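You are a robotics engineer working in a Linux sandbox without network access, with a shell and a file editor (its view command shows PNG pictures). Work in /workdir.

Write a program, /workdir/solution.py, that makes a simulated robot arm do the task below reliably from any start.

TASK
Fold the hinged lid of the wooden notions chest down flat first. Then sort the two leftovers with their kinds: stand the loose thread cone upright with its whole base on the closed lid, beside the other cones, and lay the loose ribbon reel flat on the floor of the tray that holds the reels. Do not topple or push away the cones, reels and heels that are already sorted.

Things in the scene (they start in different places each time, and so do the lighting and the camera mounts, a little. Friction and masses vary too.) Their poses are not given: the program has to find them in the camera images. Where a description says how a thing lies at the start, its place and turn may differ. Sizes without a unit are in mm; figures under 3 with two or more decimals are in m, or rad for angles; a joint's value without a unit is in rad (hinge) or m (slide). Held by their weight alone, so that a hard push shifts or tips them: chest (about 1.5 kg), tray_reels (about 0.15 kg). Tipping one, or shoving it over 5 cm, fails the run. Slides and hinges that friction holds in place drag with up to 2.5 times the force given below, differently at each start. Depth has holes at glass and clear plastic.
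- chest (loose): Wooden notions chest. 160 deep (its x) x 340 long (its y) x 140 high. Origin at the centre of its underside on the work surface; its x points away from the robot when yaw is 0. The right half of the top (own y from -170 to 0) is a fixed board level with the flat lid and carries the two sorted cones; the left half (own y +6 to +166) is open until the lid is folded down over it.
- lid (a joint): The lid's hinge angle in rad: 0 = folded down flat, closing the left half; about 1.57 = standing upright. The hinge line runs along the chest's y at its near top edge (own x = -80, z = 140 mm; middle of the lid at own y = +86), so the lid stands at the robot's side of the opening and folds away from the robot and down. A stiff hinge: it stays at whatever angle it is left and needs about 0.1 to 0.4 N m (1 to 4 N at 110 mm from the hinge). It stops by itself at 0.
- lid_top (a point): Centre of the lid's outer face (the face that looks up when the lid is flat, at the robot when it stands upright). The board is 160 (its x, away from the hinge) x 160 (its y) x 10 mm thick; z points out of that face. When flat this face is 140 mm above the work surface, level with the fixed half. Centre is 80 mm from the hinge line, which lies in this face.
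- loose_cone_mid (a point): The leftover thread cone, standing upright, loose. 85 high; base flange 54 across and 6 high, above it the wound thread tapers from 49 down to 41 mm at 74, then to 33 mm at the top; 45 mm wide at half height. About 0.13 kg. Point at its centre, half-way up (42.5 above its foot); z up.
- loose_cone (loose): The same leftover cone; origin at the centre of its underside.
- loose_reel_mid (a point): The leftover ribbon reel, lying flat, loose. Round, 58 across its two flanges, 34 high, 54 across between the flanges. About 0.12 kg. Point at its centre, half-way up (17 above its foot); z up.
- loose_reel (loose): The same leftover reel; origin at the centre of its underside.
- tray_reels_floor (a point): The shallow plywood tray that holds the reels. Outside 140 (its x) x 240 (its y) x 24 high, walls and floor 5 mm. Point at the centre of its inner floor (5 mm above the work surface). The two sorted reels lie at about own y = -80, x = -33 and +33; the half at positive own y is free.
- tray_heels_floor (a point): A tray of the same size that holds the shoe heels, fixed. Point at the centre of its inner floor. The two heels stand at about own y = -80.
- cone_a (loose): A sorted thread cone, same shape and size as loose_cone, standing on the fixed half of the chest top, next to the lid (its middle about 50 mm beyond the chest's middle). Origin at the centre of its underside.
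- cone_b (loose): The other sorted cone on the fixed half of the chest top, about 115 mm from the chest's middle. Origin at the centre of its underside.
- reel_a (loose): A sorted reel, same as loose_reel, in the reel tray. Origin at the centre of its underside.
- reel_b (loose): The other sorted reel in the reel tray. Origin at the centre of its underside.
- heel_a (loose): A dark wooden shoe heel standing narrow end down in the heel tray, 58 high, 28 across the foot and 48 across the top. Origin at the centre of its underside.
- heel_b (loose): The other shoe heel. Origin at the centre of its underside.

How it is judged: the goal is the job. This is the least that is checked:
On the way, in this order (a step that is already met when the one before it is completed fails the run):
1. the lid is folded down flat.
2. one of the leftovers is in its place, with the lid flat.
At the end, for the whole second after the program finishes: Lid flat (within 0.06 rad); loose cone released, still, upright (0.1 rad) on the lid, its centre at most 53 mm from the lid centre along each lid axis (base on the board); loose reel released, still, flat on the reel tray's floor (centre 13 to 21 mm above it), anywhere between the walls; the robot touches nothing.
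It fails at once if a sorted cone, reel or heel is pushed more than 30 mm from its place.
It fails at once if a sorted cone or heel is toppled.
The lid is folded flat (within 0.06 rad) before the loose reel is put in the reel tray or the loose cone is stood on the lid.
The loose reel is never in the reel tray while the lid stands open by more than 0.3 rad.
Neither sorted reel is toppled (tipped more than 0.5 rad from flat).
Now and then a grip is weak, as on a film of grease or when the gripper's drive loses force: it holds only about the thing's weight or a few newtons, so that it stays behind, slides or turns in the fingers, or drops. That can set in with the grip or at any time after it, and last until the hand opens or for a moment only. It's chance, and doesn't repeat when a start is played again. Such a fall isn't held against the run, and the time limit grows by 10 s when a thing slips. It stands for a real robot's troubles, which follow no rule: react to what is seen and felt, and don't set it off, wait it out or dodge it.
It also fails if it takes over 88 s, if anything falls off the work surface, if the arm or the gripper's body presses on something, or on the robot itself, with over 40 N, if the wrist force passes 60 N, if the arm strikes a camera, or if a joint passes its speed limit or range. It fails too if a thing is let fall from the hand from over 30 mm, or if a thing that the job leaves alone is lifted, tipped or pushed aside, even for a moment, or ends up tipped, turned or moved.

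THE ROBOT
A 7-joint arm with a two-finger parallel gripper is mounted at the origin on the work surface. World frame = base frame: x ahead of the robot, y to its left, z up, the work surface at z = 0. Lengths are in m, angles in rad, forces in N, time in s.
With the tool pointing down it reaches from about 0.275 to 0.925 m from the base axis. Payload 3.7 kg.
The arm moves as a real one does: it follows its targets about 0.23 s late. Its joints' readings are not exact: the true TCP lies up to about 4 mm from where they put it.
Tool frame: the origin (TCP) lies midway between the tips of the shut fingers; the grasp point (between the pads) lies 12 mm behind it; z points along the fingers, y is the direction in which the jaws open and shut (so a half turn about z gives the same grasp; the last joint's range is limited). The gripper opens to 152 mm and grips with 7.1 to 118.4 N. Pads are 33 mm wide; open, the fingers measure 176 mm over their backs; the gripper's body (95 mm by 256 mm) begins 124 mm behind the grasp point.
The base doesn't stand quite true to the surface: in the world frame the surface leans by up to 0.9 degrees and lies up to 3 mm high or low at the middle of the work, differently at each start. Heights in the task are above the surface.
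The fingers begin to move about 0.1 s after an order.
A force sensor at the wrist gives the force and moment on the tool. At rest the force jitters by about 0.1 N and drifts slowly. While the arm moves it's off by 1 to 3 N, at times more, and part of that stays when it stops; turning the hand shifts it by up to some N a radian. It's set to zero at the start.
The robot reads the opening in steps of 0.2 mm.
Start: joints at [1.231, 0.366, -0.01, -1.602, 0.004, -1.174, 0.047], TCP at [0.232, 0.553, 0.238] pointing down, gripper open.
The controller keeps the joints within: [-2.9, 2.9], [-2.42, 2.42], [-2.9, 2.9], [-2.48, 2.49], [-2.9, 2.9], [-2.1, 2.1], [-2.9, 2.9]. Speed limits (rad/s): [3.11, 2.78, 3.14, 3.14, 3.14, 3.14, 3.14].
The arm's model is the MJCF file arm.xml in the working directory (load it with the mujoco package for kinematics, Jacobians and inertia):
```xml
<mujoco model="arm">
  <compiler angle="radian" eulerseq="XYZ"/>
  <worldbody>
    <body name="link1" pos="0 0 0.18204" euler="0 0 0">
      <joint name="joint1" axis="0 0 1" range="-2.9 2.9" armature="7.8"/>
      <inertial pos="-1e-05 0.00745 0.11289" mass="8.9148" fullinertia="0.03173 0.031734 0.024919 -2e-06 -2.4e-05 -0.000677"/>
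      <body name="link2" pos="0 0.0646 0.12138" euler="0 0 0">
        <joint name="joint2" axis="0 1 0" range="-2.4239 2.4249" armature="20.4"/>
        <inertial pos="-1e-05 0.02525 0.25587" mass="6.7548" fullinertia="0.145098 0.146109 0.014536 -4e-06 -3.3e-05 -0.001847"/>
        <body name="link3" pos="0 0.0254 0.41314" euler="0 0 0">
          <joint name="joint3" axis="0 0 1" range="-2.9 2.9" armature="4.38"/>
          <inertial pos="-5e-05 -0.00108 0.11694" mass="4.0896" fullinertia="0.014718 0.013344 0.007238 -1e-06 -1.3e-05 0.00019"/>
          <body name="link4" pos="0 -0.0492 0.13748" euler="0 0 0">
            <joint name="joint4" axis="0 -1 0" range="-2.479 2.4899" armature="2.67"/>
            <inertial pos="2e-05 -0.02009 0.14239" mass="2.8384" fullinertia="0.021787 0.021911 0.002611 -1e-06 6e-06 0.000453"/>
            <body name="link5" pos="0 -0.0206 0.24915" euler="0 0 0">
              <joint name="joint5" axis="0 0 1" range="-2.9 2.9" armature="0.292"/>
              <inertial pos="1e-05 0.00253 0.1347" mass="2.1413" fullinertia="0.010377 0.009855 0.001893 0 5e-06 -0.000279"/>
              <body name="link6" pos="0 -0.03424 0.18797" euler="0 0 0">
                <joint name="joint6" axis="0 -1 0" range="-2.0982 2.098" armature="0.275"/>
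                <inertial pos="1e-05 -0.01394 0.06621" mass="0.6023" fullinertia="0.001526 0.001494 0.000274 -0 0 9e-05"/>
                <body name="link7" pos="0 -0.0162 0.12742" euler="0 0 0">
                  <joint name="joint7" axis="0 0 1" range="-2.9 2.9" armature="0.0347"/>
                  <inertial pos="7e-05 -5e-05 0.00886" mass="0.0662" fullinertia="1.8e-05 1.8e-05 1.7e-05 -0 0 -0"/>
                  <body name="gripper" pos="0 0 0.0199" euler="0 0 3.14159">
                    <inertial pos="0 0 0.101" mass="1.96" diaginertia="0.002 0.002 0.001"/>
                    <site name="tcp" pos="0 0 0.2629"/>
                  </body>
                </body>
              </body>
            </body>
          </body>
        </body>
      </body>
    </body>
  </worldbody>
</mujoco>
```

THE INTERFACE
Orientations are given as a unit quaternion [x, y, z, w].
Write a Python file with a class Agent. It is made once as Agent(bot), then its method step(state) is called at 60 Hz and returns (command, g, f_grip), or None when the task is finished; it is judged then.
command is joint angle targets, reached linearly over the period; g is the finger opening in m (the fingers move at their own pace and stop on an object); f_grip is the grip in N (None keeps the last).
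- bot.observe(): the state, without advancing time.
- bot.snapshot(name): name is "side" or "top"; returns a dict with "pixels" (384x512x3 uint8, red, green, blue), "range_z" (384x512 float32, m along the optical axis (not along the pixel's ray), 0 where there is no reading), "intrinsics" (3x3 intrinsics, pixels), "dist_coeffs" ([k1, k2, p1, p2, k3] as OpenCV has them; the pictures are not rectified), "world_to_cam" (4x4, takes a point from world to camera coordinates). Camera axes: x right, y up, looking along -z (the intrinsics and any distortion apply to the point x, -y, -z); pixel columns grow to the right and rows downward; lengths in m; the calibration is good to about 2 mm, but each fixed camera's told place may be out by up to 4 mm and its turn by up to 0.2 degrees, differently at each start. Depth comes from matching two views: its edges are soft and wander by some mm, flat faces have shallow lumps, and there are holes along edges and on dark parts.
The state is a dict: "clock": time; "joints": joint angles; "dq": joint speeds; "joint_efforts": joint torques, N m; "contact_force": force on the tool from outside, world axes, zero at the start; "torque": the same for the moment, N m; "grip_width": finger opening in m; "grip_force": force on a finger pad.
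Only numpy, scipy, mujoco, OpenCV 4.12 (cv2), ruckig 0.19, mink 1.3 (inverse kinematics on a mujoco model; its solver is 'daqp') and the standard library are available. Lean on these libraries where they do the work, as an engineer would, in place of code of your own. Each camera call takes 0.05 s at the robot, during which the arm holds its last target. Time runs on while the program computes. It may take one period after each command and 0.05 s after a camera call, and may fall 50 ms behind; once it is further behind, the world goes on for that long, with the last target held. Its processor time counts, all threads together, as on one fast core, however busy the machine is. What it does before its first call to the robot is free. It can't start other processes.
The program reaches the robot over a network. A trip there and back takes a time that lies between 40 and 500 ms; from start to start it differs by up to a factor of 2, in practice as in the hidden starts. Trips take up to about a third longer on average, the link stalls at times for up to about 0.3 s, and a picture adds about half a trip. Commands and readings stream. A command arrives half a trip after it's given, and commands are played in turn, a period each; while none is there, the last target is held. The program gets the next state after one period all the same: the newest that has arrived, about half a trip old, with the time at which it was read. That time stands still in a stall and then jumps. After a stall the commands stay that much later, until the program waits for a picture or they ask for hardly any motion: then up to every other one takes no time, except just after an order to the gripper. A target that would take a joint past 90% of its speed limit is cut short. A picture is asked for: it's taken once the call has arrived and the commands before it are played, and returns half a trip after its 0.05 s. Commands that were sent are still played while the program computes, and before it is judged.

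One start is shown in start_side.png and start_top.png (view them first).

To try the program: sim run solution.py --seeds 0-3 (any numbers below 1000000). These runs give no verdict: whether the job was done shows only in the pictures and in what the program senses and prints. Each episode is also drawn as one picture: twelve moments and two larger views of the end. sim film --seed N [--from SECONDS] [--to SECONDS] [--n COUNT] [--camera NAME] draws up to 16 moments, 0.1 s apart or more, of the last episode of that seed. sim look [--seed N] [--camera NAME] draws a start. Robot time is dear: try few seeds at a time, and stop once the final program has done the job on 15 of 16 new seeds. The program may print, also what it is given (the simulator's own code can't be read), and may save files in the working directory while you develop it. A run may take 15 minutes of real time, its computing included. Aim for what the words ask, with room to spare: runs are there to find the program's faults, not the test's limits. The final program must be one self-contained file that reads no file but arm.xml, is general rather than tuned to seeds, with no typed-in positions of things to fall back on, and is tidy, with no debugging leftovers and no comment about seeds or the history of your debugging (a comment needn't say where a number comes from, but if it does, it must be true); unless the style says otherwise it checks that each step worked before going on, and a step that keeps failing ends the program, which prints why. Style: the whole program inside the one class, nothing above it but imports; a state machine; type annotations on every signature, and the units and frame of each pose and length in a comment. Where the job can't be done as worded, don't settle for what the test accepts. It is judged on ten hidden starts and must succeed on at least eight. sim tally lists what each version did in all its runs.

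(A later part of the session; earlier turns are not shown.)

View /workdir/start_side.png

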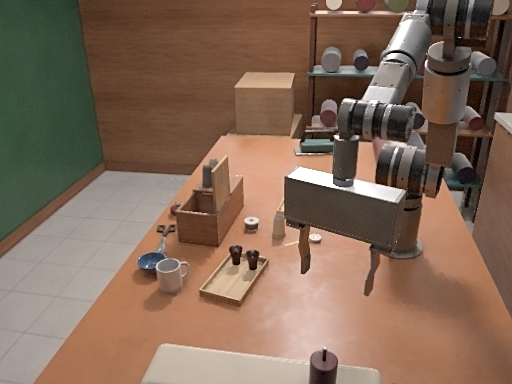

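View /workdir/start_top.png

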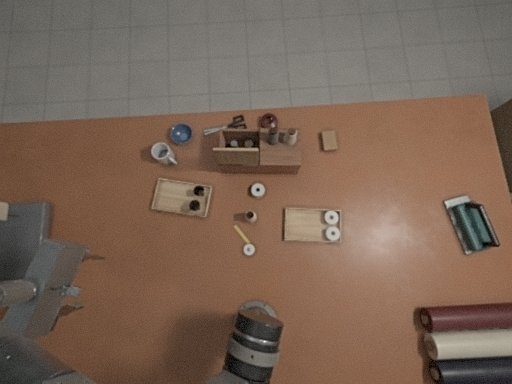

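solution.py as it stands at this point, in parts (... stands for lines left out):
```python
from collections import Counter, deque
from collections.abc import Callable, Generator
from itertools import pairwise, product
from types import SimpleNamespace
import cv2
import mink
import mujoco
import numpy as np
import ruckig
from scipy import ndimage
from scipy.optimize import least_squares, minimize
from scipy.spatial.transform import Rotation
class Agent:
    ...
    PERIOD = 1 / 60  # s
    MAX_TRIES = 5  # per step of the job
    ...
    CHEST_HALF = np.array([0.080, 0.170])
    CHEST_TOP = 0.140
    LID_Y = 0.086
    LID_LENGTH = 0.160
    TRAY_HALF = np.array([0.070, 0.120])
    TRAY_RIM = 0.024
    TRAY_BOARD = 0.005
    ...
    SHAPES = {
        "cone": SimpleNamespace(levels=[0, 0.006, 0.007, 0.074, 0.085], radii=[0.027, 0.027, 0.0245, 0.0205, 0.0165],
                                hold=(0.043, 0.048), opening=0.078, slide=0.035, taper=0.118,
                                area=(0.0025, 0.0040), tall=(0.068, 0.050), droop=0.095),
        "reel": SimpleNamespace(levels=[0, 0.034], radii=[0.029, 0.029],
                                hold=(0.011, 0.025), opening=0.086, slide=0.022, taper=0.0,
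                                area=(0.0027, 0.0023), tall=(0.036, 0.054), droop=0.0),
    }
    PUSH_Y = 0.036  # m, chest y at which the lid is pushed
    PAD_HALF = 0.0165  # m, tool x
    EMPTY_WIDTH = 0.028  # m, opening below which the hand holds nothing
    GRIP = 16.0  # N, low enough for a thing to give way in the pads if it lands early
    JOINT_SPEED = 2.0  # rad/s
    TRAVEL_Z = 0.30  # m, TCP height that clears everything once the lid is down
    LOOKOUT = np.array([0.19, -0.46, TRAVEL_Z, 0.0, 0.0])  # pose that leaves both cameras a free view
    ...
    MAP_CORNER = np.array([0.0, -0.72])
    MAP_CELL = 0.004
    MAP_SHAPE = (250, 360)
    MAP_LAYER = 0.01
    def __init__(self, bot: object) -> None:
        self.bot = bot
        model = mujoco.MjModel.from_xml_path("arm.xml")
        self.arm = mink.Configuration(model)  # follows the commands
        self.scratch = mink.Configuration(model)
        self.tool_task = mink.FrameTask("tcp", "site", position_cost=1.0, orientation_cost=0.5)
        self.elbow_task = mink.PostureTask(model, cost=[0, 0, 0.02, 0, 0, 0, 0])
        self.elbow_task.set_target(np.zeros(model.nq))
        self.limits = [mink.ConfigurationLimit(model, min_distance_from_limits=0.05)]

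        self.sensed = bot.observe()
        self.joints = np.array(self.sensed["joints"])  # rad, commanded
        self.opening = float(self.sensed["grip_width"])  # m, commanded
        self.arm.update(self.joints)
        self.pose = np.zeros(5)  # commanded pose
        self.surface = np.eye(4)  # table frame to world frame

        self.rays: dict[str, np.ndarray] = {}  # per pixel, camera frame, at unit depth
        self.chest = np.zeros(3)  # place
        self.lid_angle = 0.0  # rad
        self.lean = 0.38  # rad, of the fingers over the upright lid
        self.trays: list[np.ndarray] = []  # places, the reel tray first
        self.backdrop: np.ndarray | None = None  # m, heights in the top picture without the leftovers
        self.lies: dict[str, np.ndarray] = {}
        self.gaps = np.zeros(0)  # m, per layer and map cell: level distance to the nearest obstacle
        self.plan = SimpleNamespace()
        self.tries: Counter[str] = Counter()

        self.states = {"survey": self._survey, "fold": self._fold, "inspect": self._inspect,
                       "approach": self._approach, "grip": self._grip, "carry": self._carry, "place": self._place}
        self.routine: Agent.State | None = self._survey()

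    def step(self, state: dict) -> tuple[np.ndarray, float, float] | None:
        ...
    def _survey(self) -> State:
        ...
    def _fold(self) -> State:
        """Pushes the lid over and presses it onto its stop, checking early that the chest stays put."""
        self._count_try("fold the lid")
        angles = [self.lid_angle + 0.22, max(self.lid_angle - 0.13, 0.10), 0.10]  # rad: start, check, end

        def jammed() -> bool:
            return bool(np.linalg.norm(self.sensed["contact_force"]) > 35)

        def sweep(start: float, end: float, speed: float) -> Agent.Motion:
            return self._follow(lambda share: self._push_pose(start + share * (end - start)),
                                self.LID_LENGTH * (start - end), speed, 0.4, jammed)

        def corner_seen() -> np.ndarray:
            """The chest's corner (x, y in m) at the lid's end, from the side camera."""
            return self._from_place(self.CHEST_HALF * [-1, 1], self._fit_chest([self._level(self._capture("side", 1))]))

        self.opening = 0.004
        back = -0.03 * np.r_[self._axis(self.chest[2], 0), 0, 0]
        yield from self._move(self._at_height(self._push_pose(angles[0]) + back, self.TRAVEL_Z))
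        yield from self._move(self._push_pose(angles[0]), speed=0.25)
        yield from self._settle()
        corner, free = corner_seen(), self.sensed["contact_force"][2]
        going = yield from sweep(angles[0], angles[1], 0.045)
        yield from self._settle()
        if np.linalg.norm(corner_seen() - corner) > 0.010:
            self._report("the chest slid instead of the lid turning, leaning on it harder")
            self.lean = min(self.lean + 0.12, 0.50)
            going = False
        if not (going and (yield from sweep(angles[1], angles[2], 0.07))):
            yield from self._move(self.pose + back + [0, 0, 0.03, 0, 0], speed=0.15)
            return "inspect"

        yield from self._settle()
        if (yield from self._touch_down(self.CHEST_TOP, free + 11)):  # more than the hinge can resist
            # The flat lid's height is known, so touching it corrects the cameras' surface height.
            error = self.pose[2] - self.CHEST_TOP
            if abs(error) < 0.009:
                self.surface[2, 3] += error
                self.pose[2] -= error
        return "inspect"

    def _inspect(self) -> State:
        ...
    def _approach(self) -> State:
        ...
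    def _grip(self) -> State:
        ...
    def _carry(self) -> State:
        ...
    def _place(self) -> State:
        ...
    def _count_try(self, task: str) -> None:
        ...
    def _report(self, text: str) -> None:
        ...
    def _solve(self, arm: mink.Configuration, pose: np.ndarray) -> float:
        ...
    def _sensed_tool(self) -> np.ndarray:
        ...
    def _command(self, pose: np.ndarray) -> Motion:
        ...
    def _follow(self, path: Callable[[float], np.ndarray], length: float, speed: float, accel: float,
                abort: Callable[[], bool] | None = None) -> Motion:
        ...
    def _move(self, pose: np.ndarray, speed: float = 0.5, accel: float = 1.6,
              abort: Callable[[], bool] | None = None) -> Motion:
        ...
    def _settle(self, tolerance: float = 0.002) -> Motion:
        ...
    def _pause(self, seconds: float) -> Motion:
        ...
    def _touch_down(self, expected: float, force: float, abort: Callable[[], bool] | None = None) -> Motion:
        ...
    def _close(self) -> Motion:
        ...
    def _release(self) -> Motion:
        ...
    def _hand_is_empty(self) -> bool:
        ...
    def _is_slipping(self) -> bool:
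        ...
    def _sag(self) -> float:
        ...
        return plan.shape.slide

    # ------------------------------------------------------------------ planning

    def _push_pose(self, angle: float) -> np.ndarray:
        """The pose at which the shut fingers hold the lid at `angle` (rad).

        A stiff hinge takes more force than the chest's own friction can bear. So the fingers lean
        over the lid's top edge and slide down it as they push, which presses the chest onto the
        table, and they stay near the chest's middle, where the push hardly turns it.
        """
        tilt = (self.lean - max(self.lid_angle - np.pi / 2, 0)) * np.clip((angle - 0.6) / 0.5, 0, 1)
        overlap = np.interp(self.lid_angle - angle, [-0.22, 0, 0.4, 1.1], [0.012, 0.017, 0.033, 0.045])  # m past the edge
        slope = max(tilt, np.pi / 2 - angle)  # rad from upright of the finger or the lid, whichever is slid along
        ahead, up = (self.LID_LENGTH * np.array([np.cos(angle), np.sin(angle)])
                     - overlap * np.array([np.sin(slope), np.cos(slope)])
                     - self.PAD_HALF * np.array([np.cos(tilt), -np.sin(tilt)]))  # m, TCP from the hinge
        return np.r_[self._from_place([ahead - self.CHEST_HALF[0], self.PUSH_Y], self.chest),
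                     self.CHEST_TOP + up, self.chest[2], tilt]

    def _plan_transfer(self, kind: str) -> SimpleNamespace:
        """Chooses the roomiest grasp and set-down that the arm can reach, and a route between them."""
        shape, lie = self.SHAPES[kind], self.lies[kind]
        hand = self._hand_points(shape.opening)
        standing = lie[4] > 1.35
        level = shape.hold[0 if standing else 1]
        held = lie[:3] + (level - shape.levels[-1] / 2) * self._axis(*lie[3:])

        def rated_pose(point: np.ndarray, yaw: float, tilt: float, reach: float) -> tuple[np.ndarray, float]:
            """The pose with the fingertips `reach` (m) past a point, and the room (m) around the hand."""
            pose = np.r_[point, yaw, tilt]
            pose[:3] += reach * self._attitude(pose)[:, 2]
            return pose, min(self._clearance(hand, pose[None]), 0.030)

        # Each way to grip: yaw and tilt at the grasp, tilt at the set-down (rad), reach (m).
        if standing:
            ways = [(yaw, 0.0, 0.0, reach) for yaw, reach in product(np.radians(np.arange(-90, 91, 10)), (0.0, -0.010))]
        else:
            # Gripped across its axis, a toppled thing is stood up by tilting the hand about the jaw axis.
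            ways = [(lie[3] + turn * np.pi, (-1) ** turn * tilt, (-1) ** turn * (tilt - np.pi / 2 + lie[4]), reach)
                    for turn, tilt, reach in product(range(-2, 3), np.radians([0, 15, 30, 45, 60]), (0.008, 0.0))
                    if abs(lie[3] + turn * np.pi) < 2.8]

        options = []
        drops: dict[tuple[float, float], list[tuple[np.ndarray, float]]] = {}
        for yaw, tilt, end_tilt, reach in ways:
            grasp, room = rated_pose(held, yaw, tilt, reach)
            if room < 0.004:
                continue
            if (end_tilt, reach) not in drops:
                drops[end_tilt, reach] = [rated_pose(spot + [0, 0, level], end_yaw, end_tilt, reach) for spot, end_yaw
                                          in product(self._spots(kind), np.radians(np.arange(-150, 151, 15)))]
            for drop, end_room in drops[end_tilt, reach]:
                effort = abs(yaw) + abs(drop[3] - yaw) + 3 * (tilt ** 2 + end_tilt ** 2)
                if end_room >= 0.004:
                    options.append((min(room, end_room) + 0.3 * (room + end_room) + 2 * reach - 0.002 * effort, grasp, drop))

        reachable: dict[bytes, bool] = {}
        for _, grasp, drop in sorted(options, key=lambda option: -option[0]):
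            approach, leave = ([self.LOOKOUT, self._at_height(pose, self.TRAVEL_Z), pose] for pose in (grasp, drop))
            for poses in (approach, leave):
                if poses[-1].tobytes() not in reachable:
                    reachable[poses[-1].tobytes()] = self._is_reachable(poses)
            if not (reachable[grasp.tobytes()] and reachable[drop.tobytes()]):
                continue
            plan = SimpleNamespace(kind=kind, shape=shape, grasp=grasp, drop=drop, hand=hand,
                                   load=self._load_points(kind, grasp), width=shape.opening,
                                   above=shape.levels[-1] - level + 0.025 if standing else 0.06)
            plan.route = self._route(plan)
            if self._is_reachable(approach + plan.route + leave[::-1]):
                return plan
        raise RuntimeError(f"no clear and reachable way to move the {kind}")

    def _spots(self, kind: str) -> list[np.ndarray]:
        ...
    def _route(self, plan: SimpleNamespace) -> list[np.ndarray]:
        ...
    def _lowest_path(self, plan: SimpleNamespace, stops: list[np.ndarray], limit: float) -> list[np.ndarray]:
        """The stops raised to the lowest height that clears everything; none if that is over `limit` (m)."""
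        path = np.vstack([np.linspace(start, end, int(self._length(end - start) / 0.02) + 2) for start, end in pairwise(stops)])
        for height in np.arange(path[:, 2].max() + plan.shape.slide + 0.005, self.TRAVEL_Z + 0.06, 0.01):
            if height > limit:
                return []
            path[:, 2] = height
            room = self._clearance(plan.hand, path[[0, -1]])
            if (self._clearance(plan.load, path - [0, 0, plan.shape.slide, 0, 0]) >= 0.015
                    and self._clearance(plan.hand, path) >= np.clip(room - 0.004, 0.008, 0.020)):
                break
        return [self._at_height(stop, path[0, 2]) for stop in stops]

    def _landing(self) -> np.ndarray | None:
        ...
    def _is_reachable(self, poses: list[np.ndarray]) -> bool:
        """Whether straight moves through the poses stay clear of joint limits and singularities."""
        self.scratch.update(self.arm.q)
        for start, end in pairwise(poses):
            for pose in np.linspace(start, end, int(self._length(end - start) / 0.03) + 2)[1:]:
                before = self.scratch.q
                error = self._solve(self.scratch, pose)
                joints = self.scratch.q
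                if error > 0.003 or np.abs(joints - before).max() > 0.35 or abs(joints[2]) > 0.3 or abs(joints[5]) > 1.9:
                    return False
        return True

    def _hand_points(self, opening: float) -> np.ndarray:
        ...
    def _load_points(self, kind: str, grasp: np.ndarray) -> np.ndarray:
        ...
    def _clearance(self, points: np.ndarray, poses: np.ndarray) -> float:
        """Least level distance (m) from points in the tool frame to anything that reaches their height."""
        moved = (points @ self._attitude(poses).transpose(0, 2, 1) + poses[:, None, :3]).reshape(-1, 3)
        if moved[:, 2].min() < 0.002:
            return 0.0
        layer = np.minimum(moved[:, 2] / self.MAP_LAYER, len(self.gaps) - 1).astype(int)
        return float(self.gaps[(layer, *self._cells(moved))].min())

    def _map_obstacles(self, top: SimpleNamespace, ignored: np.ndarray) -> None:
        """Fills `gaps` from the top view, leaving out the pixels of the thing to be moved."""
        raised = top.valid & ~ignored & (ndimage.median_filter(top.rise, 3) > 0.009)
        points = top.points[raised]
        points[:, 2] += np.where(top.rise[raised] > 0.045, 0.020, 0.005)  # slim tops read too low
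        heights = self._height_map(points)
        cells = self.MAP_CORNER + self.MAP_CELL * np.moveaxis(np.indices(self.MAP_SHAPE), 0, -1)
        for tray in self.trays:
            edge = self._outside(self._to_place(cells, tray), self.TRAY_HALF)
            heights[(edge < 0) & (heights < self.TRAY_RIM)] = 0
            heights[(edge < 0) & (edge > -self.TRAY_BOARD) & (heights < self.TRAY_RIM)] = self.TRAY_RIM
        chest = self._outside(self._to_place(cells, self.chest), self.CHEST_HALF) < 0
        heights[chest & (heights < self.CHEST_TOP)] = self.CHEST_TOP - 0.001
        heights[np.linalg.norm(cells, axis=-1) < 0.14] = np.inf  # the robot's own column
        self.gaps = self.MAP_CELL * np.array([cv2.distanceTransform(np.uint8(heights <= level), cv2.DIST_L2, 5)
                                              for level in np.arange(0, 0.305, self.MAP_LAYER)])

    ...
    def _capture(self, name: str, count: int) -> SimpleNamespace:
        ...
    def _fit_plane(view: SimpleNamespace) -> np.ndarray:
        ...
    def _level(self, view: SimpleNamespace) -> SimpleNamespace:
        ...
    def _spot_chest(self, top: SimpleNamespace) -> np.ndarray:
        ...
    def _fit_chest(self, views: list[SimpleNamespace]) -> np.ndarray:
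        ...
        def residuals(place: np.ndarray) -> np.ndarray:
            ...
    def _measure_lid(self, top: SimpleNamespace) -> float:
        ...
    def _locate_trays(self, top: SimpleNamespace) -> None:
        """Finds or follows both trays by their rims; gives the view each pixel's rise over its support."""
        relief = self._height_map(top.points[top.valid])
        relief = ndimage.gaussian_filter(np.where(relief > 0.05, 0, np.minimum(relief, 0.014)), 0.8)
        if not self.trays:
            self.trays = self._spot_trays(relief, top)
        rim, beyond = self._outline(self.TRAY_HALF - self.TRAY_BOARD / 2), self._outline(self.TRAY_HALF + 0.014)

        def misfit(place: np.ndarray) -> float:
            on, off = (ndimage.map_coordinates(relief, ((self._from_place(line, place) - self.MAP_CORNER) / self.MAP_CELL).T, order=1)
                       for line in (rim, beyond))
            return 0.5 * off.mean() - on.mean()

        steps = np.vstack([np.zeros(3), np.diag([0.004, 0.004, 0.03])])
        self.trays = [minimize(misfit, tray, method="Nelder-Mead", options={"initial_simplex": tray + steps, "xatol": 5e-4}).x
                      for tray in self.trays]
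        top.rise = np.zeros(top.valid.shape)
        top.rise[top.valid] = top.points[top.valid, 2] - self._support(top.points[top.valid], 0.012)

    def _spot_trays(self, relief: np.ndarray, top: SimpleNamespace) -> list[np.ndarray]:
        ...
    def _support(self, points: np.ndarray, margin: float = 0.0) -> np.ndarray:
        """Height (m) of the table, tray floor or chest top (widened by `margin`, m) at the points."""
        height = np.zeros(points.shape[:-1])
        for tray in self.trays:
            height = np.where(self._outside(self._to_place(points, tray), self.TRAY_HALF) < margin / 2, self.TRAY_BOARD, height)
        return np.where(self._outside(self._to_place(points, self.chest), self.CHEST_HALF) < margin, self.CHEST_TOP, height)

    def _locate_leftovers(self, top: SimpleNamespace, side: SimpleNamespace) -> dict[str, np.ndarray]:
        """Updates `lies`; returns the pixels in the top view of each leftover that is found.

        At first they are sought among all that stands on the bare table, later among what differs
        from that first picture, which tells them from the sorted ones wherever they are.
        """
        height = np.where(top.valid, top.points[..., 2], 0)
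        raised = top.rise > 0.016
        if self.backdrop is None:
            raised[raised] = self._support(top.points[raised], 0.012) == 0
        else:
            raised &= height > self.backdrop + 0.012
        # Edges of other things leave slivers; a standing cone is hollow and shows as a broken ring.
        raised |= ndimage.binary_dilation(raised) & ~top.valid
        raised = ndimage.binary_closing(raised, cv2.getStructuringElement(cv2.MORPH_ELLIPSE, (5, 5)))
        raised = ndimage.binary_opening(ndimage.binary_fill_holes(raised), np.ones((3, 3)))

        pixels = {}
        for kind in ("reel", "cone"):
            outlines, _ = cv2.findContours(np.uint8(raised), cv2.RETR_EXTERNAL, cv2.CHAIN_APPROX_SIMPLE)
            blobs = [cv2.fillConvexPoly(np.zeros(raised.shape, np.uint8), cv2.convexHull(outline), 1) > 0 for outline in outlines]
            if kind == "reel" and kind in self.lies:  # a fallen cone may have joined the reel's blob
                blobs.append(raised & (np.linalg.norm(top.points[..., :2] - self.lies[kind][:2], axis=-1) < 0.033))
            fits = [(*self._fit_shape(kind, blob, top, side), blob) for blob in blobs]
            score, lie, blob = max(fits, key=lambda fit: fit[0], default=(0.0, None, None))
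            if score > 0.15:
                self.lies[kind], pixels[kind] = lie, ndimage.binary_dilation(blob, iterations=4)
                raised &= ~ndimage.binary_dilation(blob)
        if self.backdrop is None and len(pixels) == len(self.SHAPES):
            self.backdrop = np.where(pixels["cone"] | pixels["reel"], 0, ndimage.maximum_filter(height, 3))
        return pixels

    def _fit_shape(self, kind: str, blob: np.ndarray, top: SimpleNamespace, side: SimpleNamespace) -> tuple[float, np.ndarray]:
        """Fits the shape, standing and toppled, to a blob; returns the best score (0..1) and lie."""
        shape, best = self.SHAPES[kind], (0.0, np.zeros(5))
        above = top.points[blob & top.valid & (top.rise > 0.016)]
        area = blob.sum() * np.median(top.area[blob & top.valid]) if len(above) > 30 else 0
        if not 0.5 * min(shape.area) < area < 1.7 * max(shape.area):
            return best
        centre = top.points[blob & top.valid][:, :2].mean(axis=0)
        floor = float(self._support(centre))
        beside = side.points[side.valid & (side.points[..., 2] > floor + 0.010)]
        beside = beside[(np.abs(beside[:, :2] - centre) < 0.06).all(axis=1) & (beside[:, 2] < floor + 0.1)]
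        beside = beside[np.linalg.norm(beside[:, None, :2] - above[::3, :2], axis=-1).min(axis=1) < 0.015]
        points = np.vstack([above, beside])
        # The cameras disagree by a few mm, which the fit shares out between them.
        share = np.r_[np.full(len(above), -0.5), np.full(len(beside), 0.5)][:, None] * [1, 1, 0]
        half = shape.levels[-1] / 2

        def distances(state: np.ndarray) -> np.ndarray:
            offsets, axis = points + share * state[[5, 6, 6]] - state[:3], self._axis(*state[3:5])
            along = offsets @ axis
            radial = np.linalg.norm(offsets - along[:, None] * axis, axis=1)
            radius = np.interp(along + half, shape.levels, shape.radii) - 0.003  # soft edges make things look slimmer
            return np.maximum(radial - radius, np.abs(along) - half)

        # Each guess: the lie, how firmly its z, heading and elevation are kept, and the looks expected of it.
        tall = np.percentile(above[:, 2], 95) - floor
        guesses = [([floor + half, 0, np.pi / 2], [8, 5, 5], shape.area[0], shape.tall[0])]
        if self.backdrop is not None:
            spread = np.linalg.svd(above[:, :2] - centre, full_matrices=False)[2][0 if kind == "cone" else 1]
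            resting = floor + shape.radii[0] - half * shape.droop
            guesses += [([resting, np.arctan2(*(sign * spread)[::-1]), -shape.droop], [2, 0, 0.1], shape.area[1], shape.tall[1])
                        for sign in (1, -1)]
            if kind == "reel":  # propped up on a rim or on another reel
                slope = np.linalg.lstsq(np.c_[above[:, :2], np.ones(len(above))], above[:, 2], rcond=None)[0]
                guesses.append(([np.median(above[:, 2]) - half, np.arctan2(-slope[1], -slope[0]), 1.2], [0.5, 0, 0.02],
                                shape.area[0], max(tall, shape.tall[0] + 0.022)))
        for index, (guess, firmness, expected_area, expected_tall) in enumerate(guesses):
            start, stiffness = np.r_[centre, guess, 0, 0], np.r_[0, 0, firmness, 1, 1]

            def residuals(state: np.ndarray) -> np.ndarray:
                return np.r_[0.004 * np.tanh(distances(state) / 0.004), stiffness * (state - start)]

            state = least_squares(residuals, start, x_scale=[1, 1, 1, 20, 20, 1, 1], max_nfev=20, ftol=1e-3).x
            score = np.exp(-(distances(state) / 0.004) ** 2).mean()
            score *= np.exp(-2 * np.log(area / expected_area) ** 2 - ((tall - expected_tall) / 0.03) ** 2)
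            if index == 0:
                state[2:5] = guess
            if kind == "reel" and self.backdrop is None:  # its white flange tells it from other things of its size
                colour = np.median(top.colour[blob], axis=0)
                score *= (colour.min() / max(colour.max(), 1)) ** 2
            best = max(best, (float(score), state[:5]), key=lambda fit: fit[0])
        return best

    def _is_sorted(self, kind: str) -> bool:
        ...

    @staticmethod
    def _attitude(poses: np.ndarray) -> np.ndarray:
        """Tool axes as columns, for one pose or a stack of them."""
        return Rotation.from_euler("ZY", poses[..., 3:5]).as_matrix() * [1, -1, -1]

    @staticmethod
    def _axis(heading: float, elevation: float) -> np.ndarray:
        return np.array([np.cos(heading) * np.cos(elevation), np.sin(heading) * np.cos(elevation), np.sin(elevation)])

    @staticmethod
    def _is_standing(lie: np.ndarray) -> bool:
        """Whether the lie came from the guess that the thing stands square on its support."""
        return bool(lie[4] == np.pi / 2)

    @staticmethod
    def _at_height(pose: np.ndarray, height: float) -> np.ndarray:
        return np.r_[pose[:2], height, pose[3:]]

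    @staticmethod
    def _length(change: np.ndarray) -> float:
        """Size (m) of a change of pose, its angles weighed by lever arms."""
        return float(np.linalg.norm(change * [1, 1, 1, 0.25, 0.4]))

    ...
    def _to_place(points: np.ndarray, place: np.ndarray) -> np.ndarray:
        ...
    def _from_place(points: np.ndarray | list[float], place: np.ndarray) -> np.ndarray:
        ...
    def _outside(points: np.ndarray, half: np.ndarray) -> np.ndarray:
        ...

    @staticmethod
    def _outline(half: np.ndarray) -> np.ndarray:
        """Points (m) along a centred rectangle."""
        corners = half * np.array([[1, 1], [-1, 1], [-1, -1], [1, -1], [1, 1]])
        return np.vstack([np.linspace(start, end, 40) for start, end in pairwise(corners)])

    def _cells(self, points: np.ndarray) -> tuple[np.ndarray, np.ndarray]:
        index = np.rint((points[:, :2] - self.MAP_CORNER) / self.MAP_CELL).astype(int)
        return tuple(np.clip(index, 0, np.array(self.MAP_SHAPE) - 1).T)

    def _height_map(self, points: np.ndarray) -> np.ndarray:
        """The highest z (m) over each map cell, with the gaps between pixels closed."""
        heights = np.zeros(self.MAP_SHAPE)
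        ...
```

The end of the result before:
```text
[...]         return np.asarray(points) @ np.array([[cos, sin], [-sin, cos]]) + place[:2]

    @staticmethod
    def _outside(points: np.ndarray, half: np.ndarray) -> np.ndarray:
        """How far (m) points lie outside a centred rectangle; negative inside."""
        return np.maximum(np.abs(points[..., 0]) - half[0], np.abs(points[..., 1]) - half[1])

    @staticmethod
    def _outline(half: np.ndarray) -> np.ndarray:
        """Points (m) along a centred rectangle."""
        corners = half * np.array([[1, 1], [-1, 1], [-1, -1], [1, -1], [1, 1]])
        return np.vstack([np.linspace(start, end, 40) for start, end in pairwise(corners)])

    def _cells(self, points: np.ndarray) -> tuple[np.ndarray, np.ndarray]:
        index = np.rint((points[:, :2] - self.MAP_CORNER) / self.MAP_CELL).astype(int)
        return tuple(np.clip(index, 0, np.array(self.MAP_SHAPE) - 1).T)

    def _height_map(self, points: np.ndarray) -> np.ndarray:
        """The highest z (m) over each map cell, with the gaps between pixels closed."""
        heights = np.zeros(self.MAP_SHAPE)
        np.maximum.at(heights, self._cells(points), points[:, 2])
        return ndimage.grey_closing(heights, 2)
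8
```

```bash
cd /workdir; python - <<'E'
s=open('solution.py').read()
def rep(a,b):
    global s
    assert s.count(a)==1,a
    s=s.replace(a,b)
rep("A stiff hinge takes more force than the chest's own friction can bear. So the fingers lean","A stiff hinge can take more force than it takes to slide the chest. So the fingers lean")
rep("""        path = np.vstack([np.linspace(start, end, int(self._length(end - start) / 0.02) + 2) for start, end in pairwise(stops)])
""","""        path = self._poses_along(stops, 0.02)
""")
rep("""        for start, end in pairwise(poses):
            for pose in np.linspace(start, end, int(self._length(end - start) / 0.03) + 2)[1:]:
                before = self.scratch.q
                error = self._solve(self.scratch, pose)
                joints = self.scratch.q
                if error > 0.003 or np.abs(joints - before).max() > 0.35 or abs(joints[2]) > 0.3 or abs(joints[5]) > 1.9:
                    return False
""","""        for pose in self._poses_along(poses, 0.03):
            before = self.scratch.q
            error = self._solve(self.scratch, pose)
            joints = self.scratch.q  # rad
            if error > 0.003 or np.abs(joints - before).max() > 0.35 or abs(joints[2]) > 0.3 or abs(joints[5]) > 1.9:
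                return False
""")
rep("""    def _cells(self, points: np.ndarray) -> tuple[np.ndarray, np.ndarray]:
""",'''    def _poses_along(self, stops: list[np.ndarray], spacing: float) -> np.ndarray:
        """Poses at most `spacing` (m) apart on the straight moves through the stops."""
        return np.vstack([np.linspace(start, end, int(self._length(end - start) / spacing) + 2)
                          for start, end in pairwise(stops)])

    def _cells(self, points: np.ndarray) -> tuple[np.ndarray, np.ndarray]:
        """Row and column in the height map of points (m)."""
''')
rep("""            on, off = (ndimage.map_coordinates(relief, ((self._from_place(line, place) - self.MAP_CORNER) / self.MAP_CELL).T, order=1)
                       for line in (rim, beyond))
""","""            lines = ((self._from_place(line, place) - self.MAP_CORNER) / self.MAP_CELL for line in (rim, beyond))
            on, off = (ndimage.map_coordinates(relief, line.T, order=1) for line in lines)
""")
rep("""        self.trays = [minimize(misfit, tray, method="Nelder-Mead", options={"initial_simplex": tray + steps, "xatol": 5e-4}).x
                      for tray in self.trays]""","""        self.trays = [minimize(misfit, tray, method="Nelder-Mead",
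                               options={"initial_simplex": tray + steps, "xatol": 5e-4}).x for tray in self.trays]""")
rep("""            blobs = [cv2.fillConvexPoly(np.zeros(raised.shape, np.uint8), cv2.convexHull(outline), 1) > 0 for outline in outlines]""","""            blobs = [cv2.fillConvexPoly(np.zeros(raised.shape, np.uint8), cv2.convexHull(outline), 1) > 0
                     for outline in outlines]""")
rep("""top: SimpleNamespace, side: SimpleNamespace) -> tuple[float, np.ndarray]:""","""top: SimpleNamespace,
                   side: SimpleNamespace) -> tuple[float, np.ndarray]:""")
rep("""        def distances(state: np.ndarray) -> np.ndarray:
""",'''        def distances(state: np.ndarray) -> np.ndarray:
            """From the points to the shape (m); `state` is a lie and the cameras' disagreement in x, y (m)."""
''')
rep("""    def _at_height(pose: np.ndarray, height: float) -> np.ndarray:
""",'''    def _at_height(pose: np.ndarray, height: float) -> np.ndarray:
        """The pose with its z set to `height` (m)."""
''')
rep("""    def _axis(heading: float, elevation: float) -> np.ndarray:
""",'''    def _axis(heading: float, elevation: float) -> np.ndarray:
        """Unit vector at the given angles (rad)."""
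''')
rep("""        back = -0.03 * np.r_[self._axis(self.chest[2], 0), 0, 0]
""","""        back = -0.03 * np.r_[self._axis(self.chest[2], 0), 0, 0]  # change of pose away from the lid
""")
rep("""        self.plan = SimpleNamespace()
""","""        self.plan = SimpleNamespace()  # the transfer in hand, from _plan_transfer
""")
rep('''a route between them."""
        shape, lie = self.SHAPES[kind], self.lies[kind]
        hand''','''a route between them.

        The plan holds the poses `grasp`, `route` and `drop`, the points of `hand` and `load` (m, tool
        frame), the jaws' `width` on the thing (m) and how far `above` (m) a pose the fingers clear it.
        """
        shape, lie = self.SHAPES[kind], self.lies[kind]
        hand''')
open('solution.py','w').write(s)
E
OMP_NUM_THREADS=1 python off.py | grep -E 'cone \[|reel \[' | head -4; sim run solution.py --seeds 100-107
```

```text
   cone [ 0.5211 -0.1822  0.043   0.      0.    ] [0.6751 0.1576 0.183  0.     0.    ] [0.133 0.133 0.223 0.223] 0.05036279559135437 0.052000001072883606
   reel [0.4931 0.049  0.011  0.     0.    ] [ 0.4946 -0.4243  0.016   0.      0.    ] [0.063 0.063 0.063] 0.028787601739168167 0.024000000208616257
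   cone [ 0.5396  0.2182  0.043  -0.8727  0.    ] [ 0.6223  0.061   0.183  -0.7854  0.    ] [0.083 0.083 0.083 0.223 0.223] 0.03437519818544388 0.052000001072883606
   reel [ 0.4608 -0.0165  0.011   0.      0.    ] [0.3889 0.4    0.016  0.2618 0.    ] [0.083 0.083] 0.036000002175569534 0.02800000086426735
seed 100: ran (67.48 s, 0.82 s of it while the program computed)
  peaks (forces smoothed over 0.04 s; joint_speed as a share of its limit): {'wrist_N': 25.35, 'joint_speed': 0.52}
  printed:
     22.3 s: the cone is slipping, setting it down
     65.6 s: the lid is flat, the cone stands on it and the reel lies in its tray
seed 101: ran (50.59 s, 0.5 s of it while the program computed)
  peaks (forces smoothed over 0.04 s; joint_speed as a share of its limit): {'wrist_N': 18.93, 'joint_speed': 0.51}
  printed:
     48.5 s: the lid is flat, the cone stands on it and the reel lies in its tray
seed 102: ran (51.66 s, 0.38 s of it while the program computed)
  peaks (forces smoothed over 0.04 s; joint_speed as a share of its limit): {'wrist_N': 19.22, 'joint_speed': 0.59}
  printed:
     49.6 s: the lid is flat, the cone stands on it and the reel lies in its tray
seed 103: ran (51.36 s, 0.44 s of it while the program computed)
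  peaks (forces smoothed over 0.04 s; joint_speed as a share of its limit): {'wrist_N': 18.77, 'joint_speed': 0.49}
  printed:
     36.3 s: the grip on the reel is weak, gripping again
     49.2 s: the lid is flat, the cone stands on it and the reel lies in its tray
seed 104: ran (44.98 s, 0.55 s of it while the program computed)
  peaks (forces smoothed over 0.04 s; joint_speed as a share of its limit): {'wrist_N': 17.98, 'joint_speed': 0.48}
  printed:
     43.1 s: the lid is flat, the cone stands on it and the reel lies in its tray
seed 105: ran (47.81 s, 0.42 s of it while the program computed)
  peaks (forces smoothed over 0.04 s; joint_speed as a share of its limit): {'wrist_N': 16.94, 'joint_speed': 0.49}
  printed:
     45.8 s: the lid is flat, the cone stands on it and the reel lies in its tray
seed 106: ran (49.63 s, 0.43 s of it while the program computed)
  peaks (forces smoothed over 0.04 s; joint_speed as a share of its limit): {'wrist_N': 12.16, 'joint_speed': 0.52}
  printed:
     47.7 s: the lid is flat, the cone stands on it and the reel lies in its tray
seed 107: ran (66.28 s, 0.62 s of it while the program computed)
  peaks (forces smoothed over 0.04 s; joint_speed as a share of its limit): {'wrist_N': 27.11, 'joint_speed': 0.57}
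  printed:
     37.5 s: the reel is slipping, setting it down
     64.3 s: the lid is flat, the cone stands on it and the reel lies in its tray
seed 100 drawn, picture: /workdir/pics/film_47_100.png
seed 101 drawn, picture: /workdir/pics/film_47_101.png
seed 102 drawn, picture: /workdir/pics/film_47_102.png
seed 103 drawn, picture: /workdir/pics/film_47_103.png
seed 104 drawn, picture: /workdir/pics/film_47_104.png
seed 105 drawn, picture: /workdir/pics/film_47_105.png
seed 106 drawn, picture: /workdir/pics/film_47_106.png
seed 107 drawn, picture: /workdir/pics/film_47_107.png
8 run
```

```bash
cd /workdir; sim run solution.py --seeds 108-115; sim tally | tail -8; cat > m.py <<'E'
import cv2,glob,numpy as np
for j,R in enumerate((range(100,108),range(108,116))):
    T=[]
    for s in R:
        im=cv2.imread(glob.glob(f'pics/film_*_{s}.png')[-1])
        t=np.hstack([im[780:1000,120:480],im[830:1070,750:1020][:220]]);t=cv2.resize(t,None,fx=1.45,fy=1.45,interpolation=cv2.INTER_CUBIC);cv2.putText(t,str(s),(5,20),0,.7,(0,255,255),2);T.append(t)
    cv2.imwrite(f'end{j}.png',np.vstack([np.hstack(T[i:i+2]) for i in range(0,8,2)]))
E
python m.py
```

View /workdir/end0.png

View /workdir/end1.png

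```text
seed 108: ran (53.23 s, 0.46 s of it while the program computed)
  peaks (forces smoothed over 0.04 s; joint_speed as a share of its limit): {'wrist_N': 18.36, 'joint_speed': 0.49}
  printed:
     51.2 s: the lid is flat, the cone stands on it and the reel lies in its tray
seed 109: ran (47.29 s, 0.37 s of it while the program computed)
  peaks (forces smoothed over 0.04 s; joint_speed as a share of its limit): {'wrist_N': 16.99, 'joint_speed': 0.5}
  printed:
     45.3 s: the lid is flat, the cone stands on it and the reel lies in its tray
seed 110: ran (51.29 s, 0.48 s of it while the program computed)
  peaks (forces smoothed over 0.04 s; joint_speed as a share of its limit): {'wrist_N': 17.99, 'joint_speed': 0.54}
  printed:
     36.4 s: the grip on the reel is weak, gripping again
     49.4 s: the lid is flat, the cone stands on it and the reel lies in its tray
seed 111: ran (49.48 s, 0.57 s of it while the program computed)
  peaks (forces smoothed over 0.04 s; joint_speed as a share of its limit): {'wrist_N': 17.95, 'joint_speed': 0.5}
  printed:
     47.4 s: the lid is flat, the cone stands on it and the reel lies in its tray
seed 112: ran (48.33 s, 0.56 s of it while the program computed)
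  peaks (forces smoothed over 0.04 s; joint_speed as a share of its limit): {'wrist_N': 11.84, 'joint_speed': 0.52}
  printed:
     46.3 s: the lid is flat, the cone stands on it and the reel lies in its tray
seed 113: ran (47.92 s, 0.46 s of it while the program computed)
  peaks (forces smoothed over 0.04 s; joint_speed as a share of its limit): {'wrist_N': 17.14, 'joint_speed': 0.55}
  printed:
     46.0 s: the lid is flat, the cone stands on it and the reel lies in its tray
seed 114: ran (46.42 s, 0.51 s of it while the program computed)
  peaks (forces smoothed over 0.04 s; joint_speed as a share of its limit): {'wrist_N': 18.85, 'joint_speed': 0.53}
  printed:
     44.5 s: the lid is flat, the cone stands on it and the reel lies in its tray
seed 115: ran (50.07 s, 0.47 s of it while the program computed)
  peaks (forces smoothed over 0.04 s; joint_speed as a share of its limit): {'wrist_N': 16.63, 'joint_speed': 0.6}
  printed:
     48.2 s: the lid is flat, the cone stands on it and the reel lies in its tray
seed 108 drawn, picture: /workdir/pics/film_55_108.png
seed 109 drawn, picture: /workdir/pics/film_55_109.png
seed 110 drawn, picture: /workdir/pics/film_55_110.png
seed 111 drawn, picture: /workdir/pics/film_55_111.png
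seed 112 drawn, picture: /workdir/pics/film_55_112.png
seed 113 drawn, picture: /workdir/pics/film_55_113.png
seed 114 drawn, picture: /workdir/pics/film_55_114.png
seed 115 drawn, picture: /workdir/pics/film_55_115.png
8 run
version 4, dev.py: 4 runs, on seeds 0-3; peak wrist force 36 N, highest fall 0 mm, largest shift of a thing to be left alone 2 mm
version 5, inj.py: 4 runs, on seeds 4-7; peak wrist force 22 N, highest fall 0 mm, largest shift of a thing to be left alone 0 mm
version 6, inj.py: 4 runs, on seeds 8-11; peak wrist force 62 N, highest fall 0 mm, largest shift of a thing to be left alone 104 mm
version 7, inj.py: 1 runs, on seeds 11; peak wrist force 7 N, highest fall 0 mm, largest shift of a thing to be left alone 66 mm
version 8, inj.py: 4 runs, on seeds 11-14; peak wrist force 19 N, highest fall 0 mm, largest shift of a thing to be left alone 0 mm
version 9, inj.py: 3 runs, on seeds 12-14; peak wrist force 46 N, highest fall 4 mm, largest shift of a thing to be left alone 1 mm
version 10, inj.py: 4 runs, on seeds 15-18; peak wrist force 14 N, highest fall 0 mm, largest shift of a thing to be left alone 1 mm
version 11, solution.py as it stands: 16 runs, on seeds 100-115; peak wrist force 27 N, highest fall 0 mm, largest shift of a thing to be left alone 0 mm
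```

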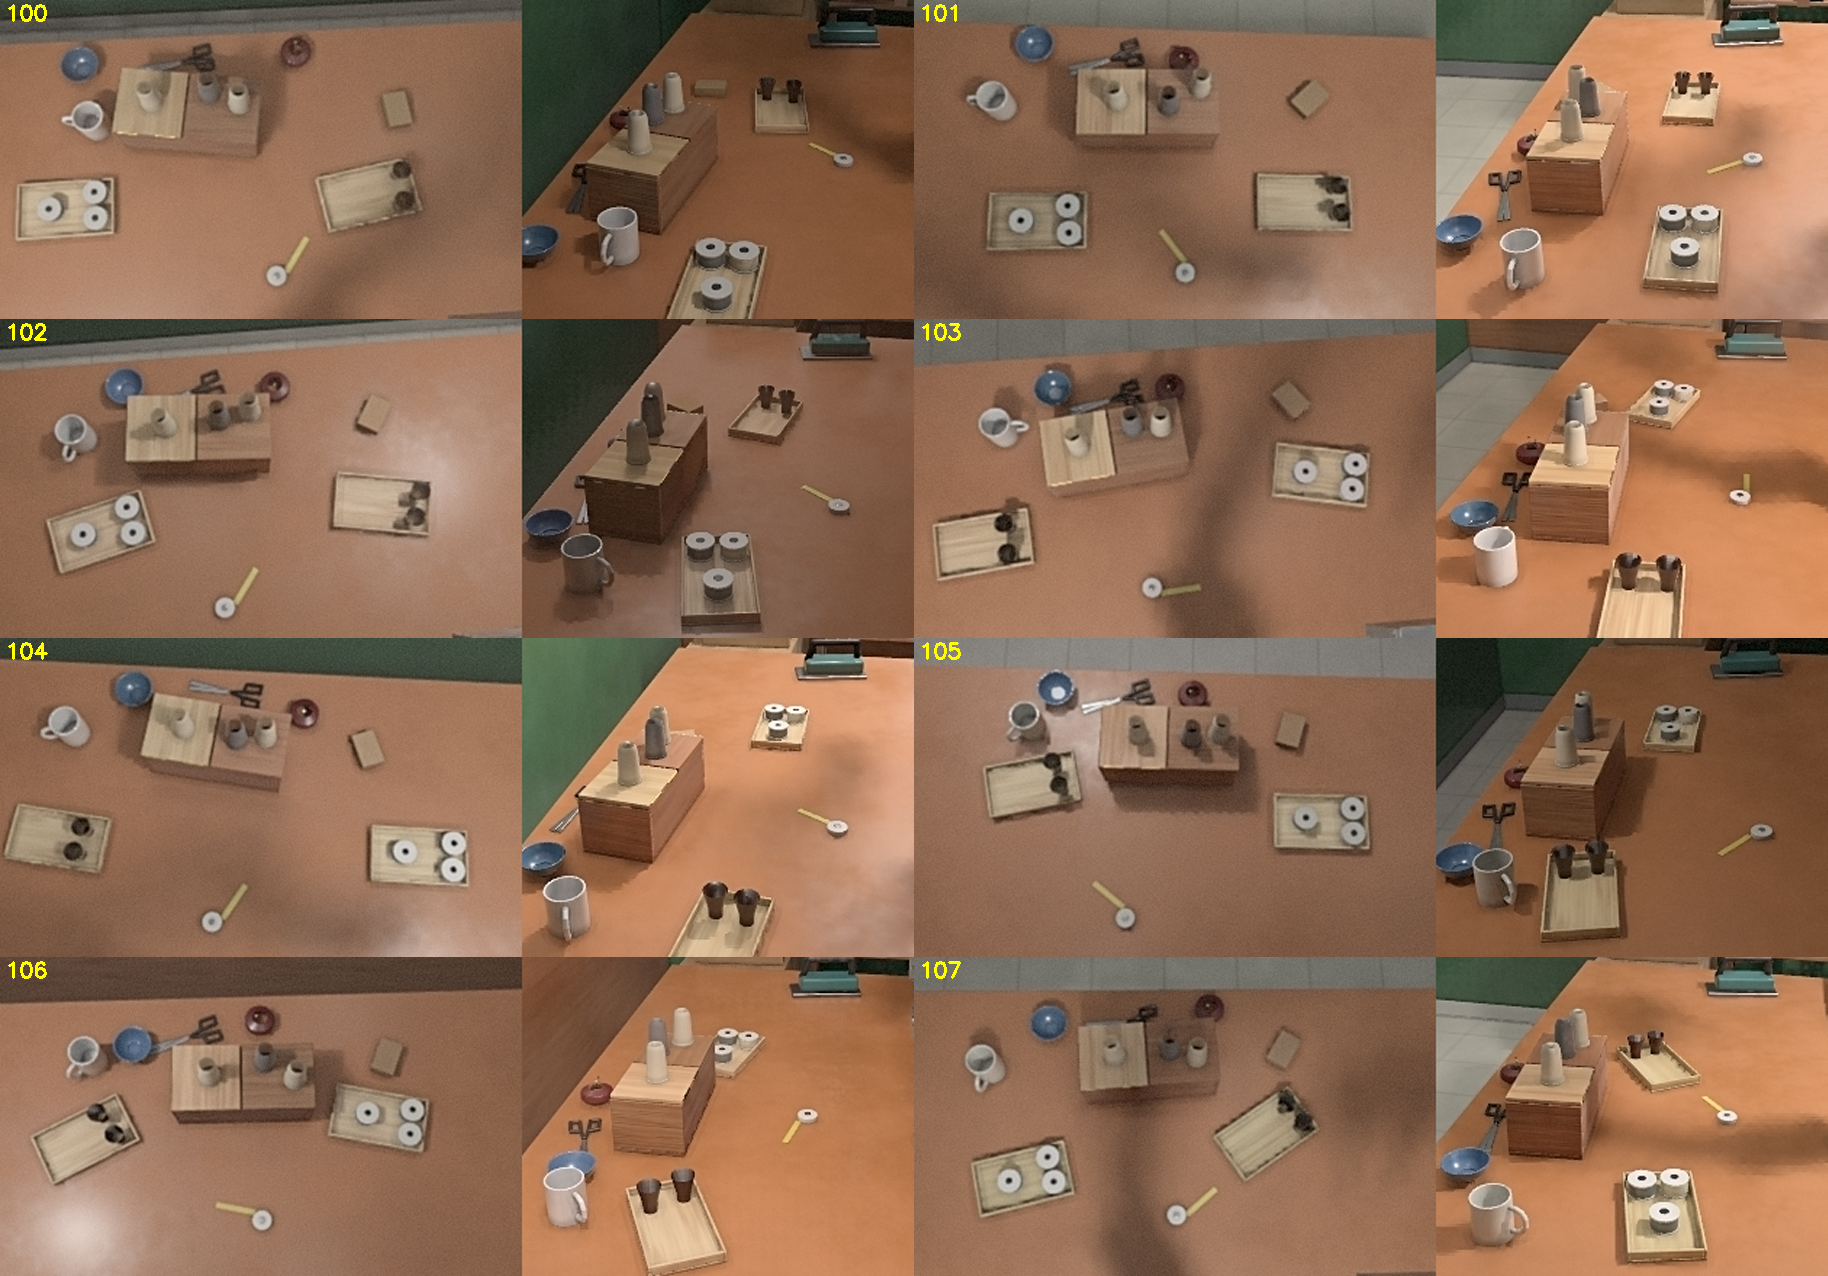

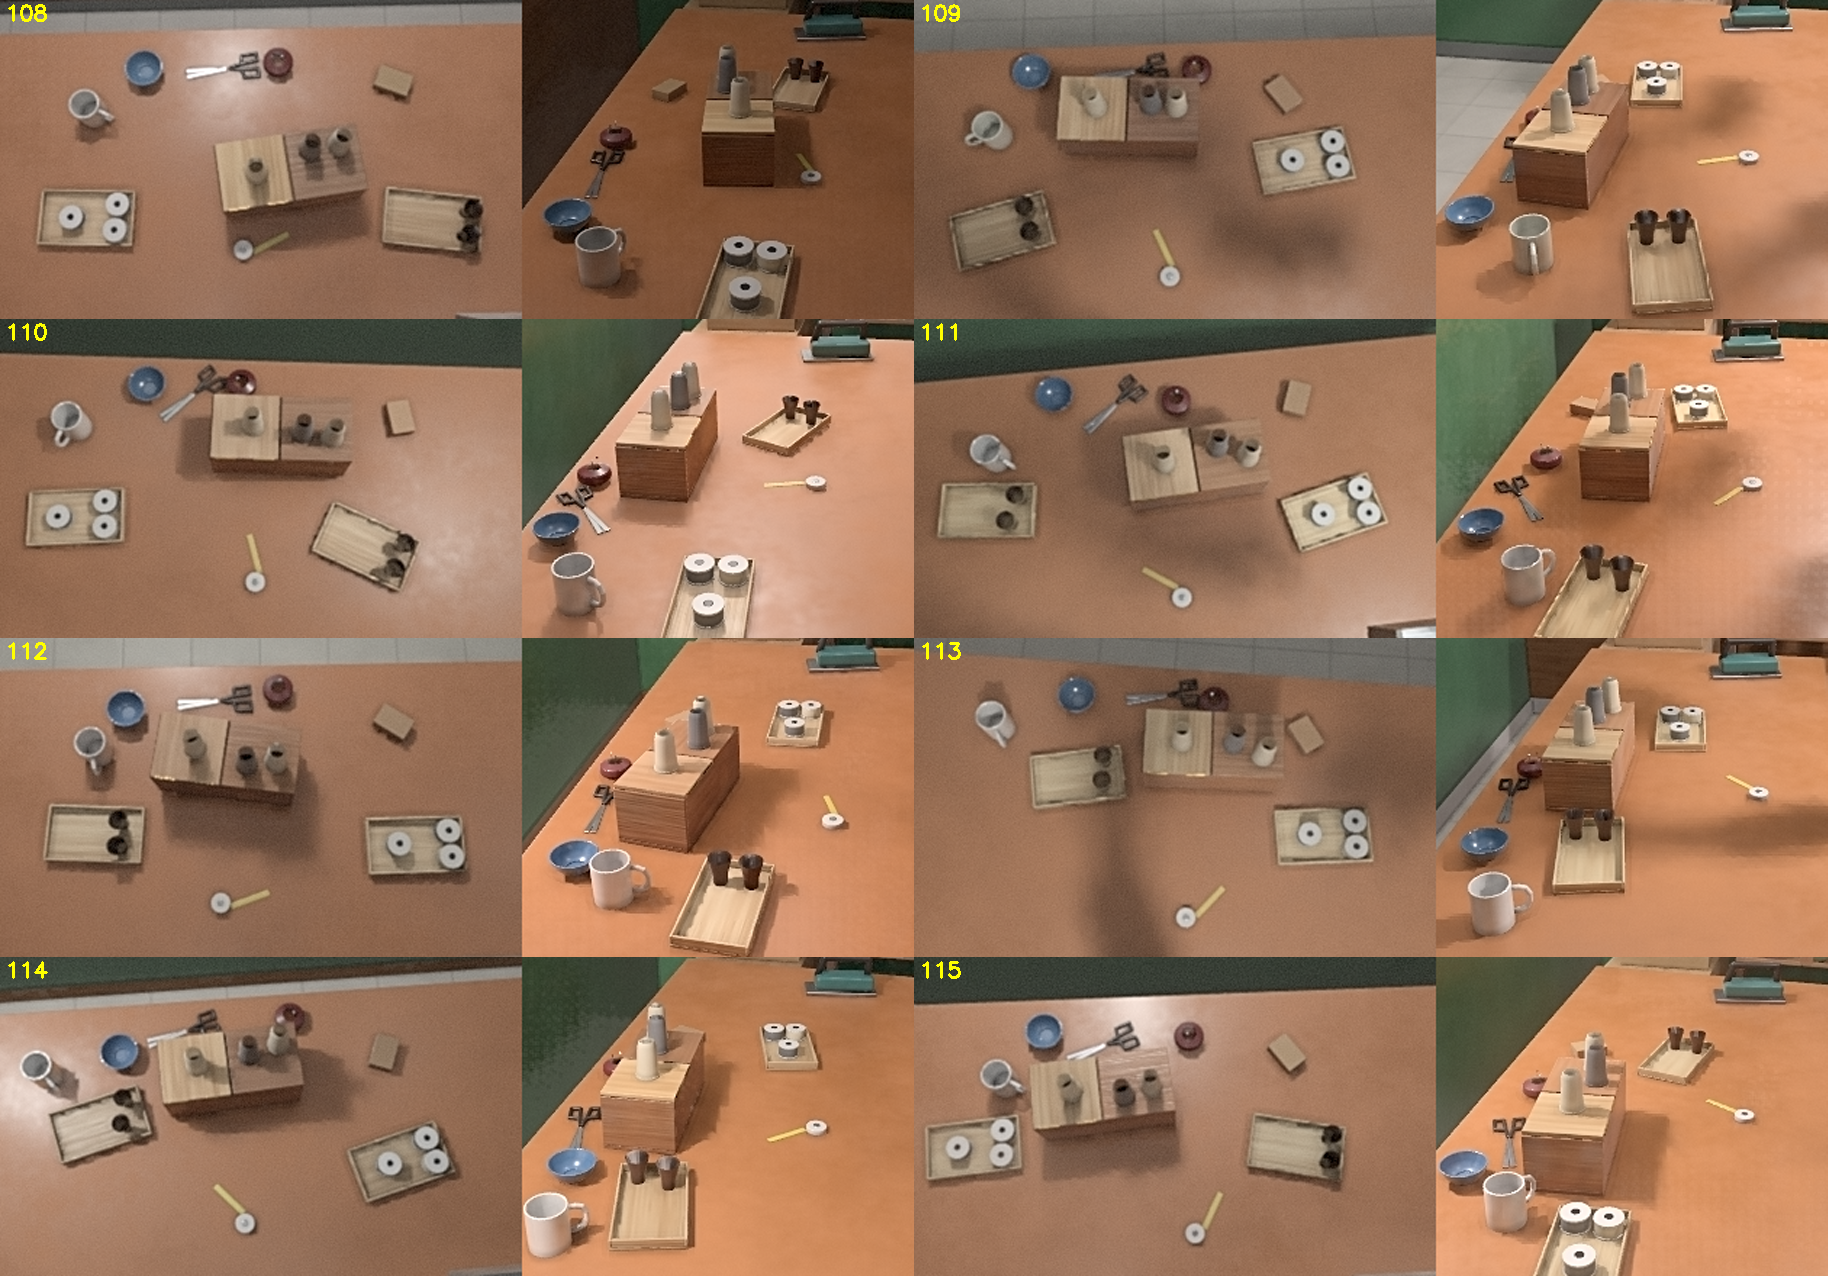

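```bash
cd /workdir; rm -rf data logs __pycache__ grab.py dev.py devtail.py inj.py inject.py short.py off.py rp.py lg.py tl.py m.py p.py u.py v.py v2.py v3.py t.py t[2-6].py o.txt h.png s[01].png t[01].png end[01].png; ls; sim tally | tail -1
```

```text
arm.xml
pics
solution.py
start_side.png
start_top.png
version 11, solution.py as it stands: 16 runs, on seeds 100-115; peak wrist force 27 N, highest fall 0 mm, largest shift of a thing to be left alone 0 mm
```

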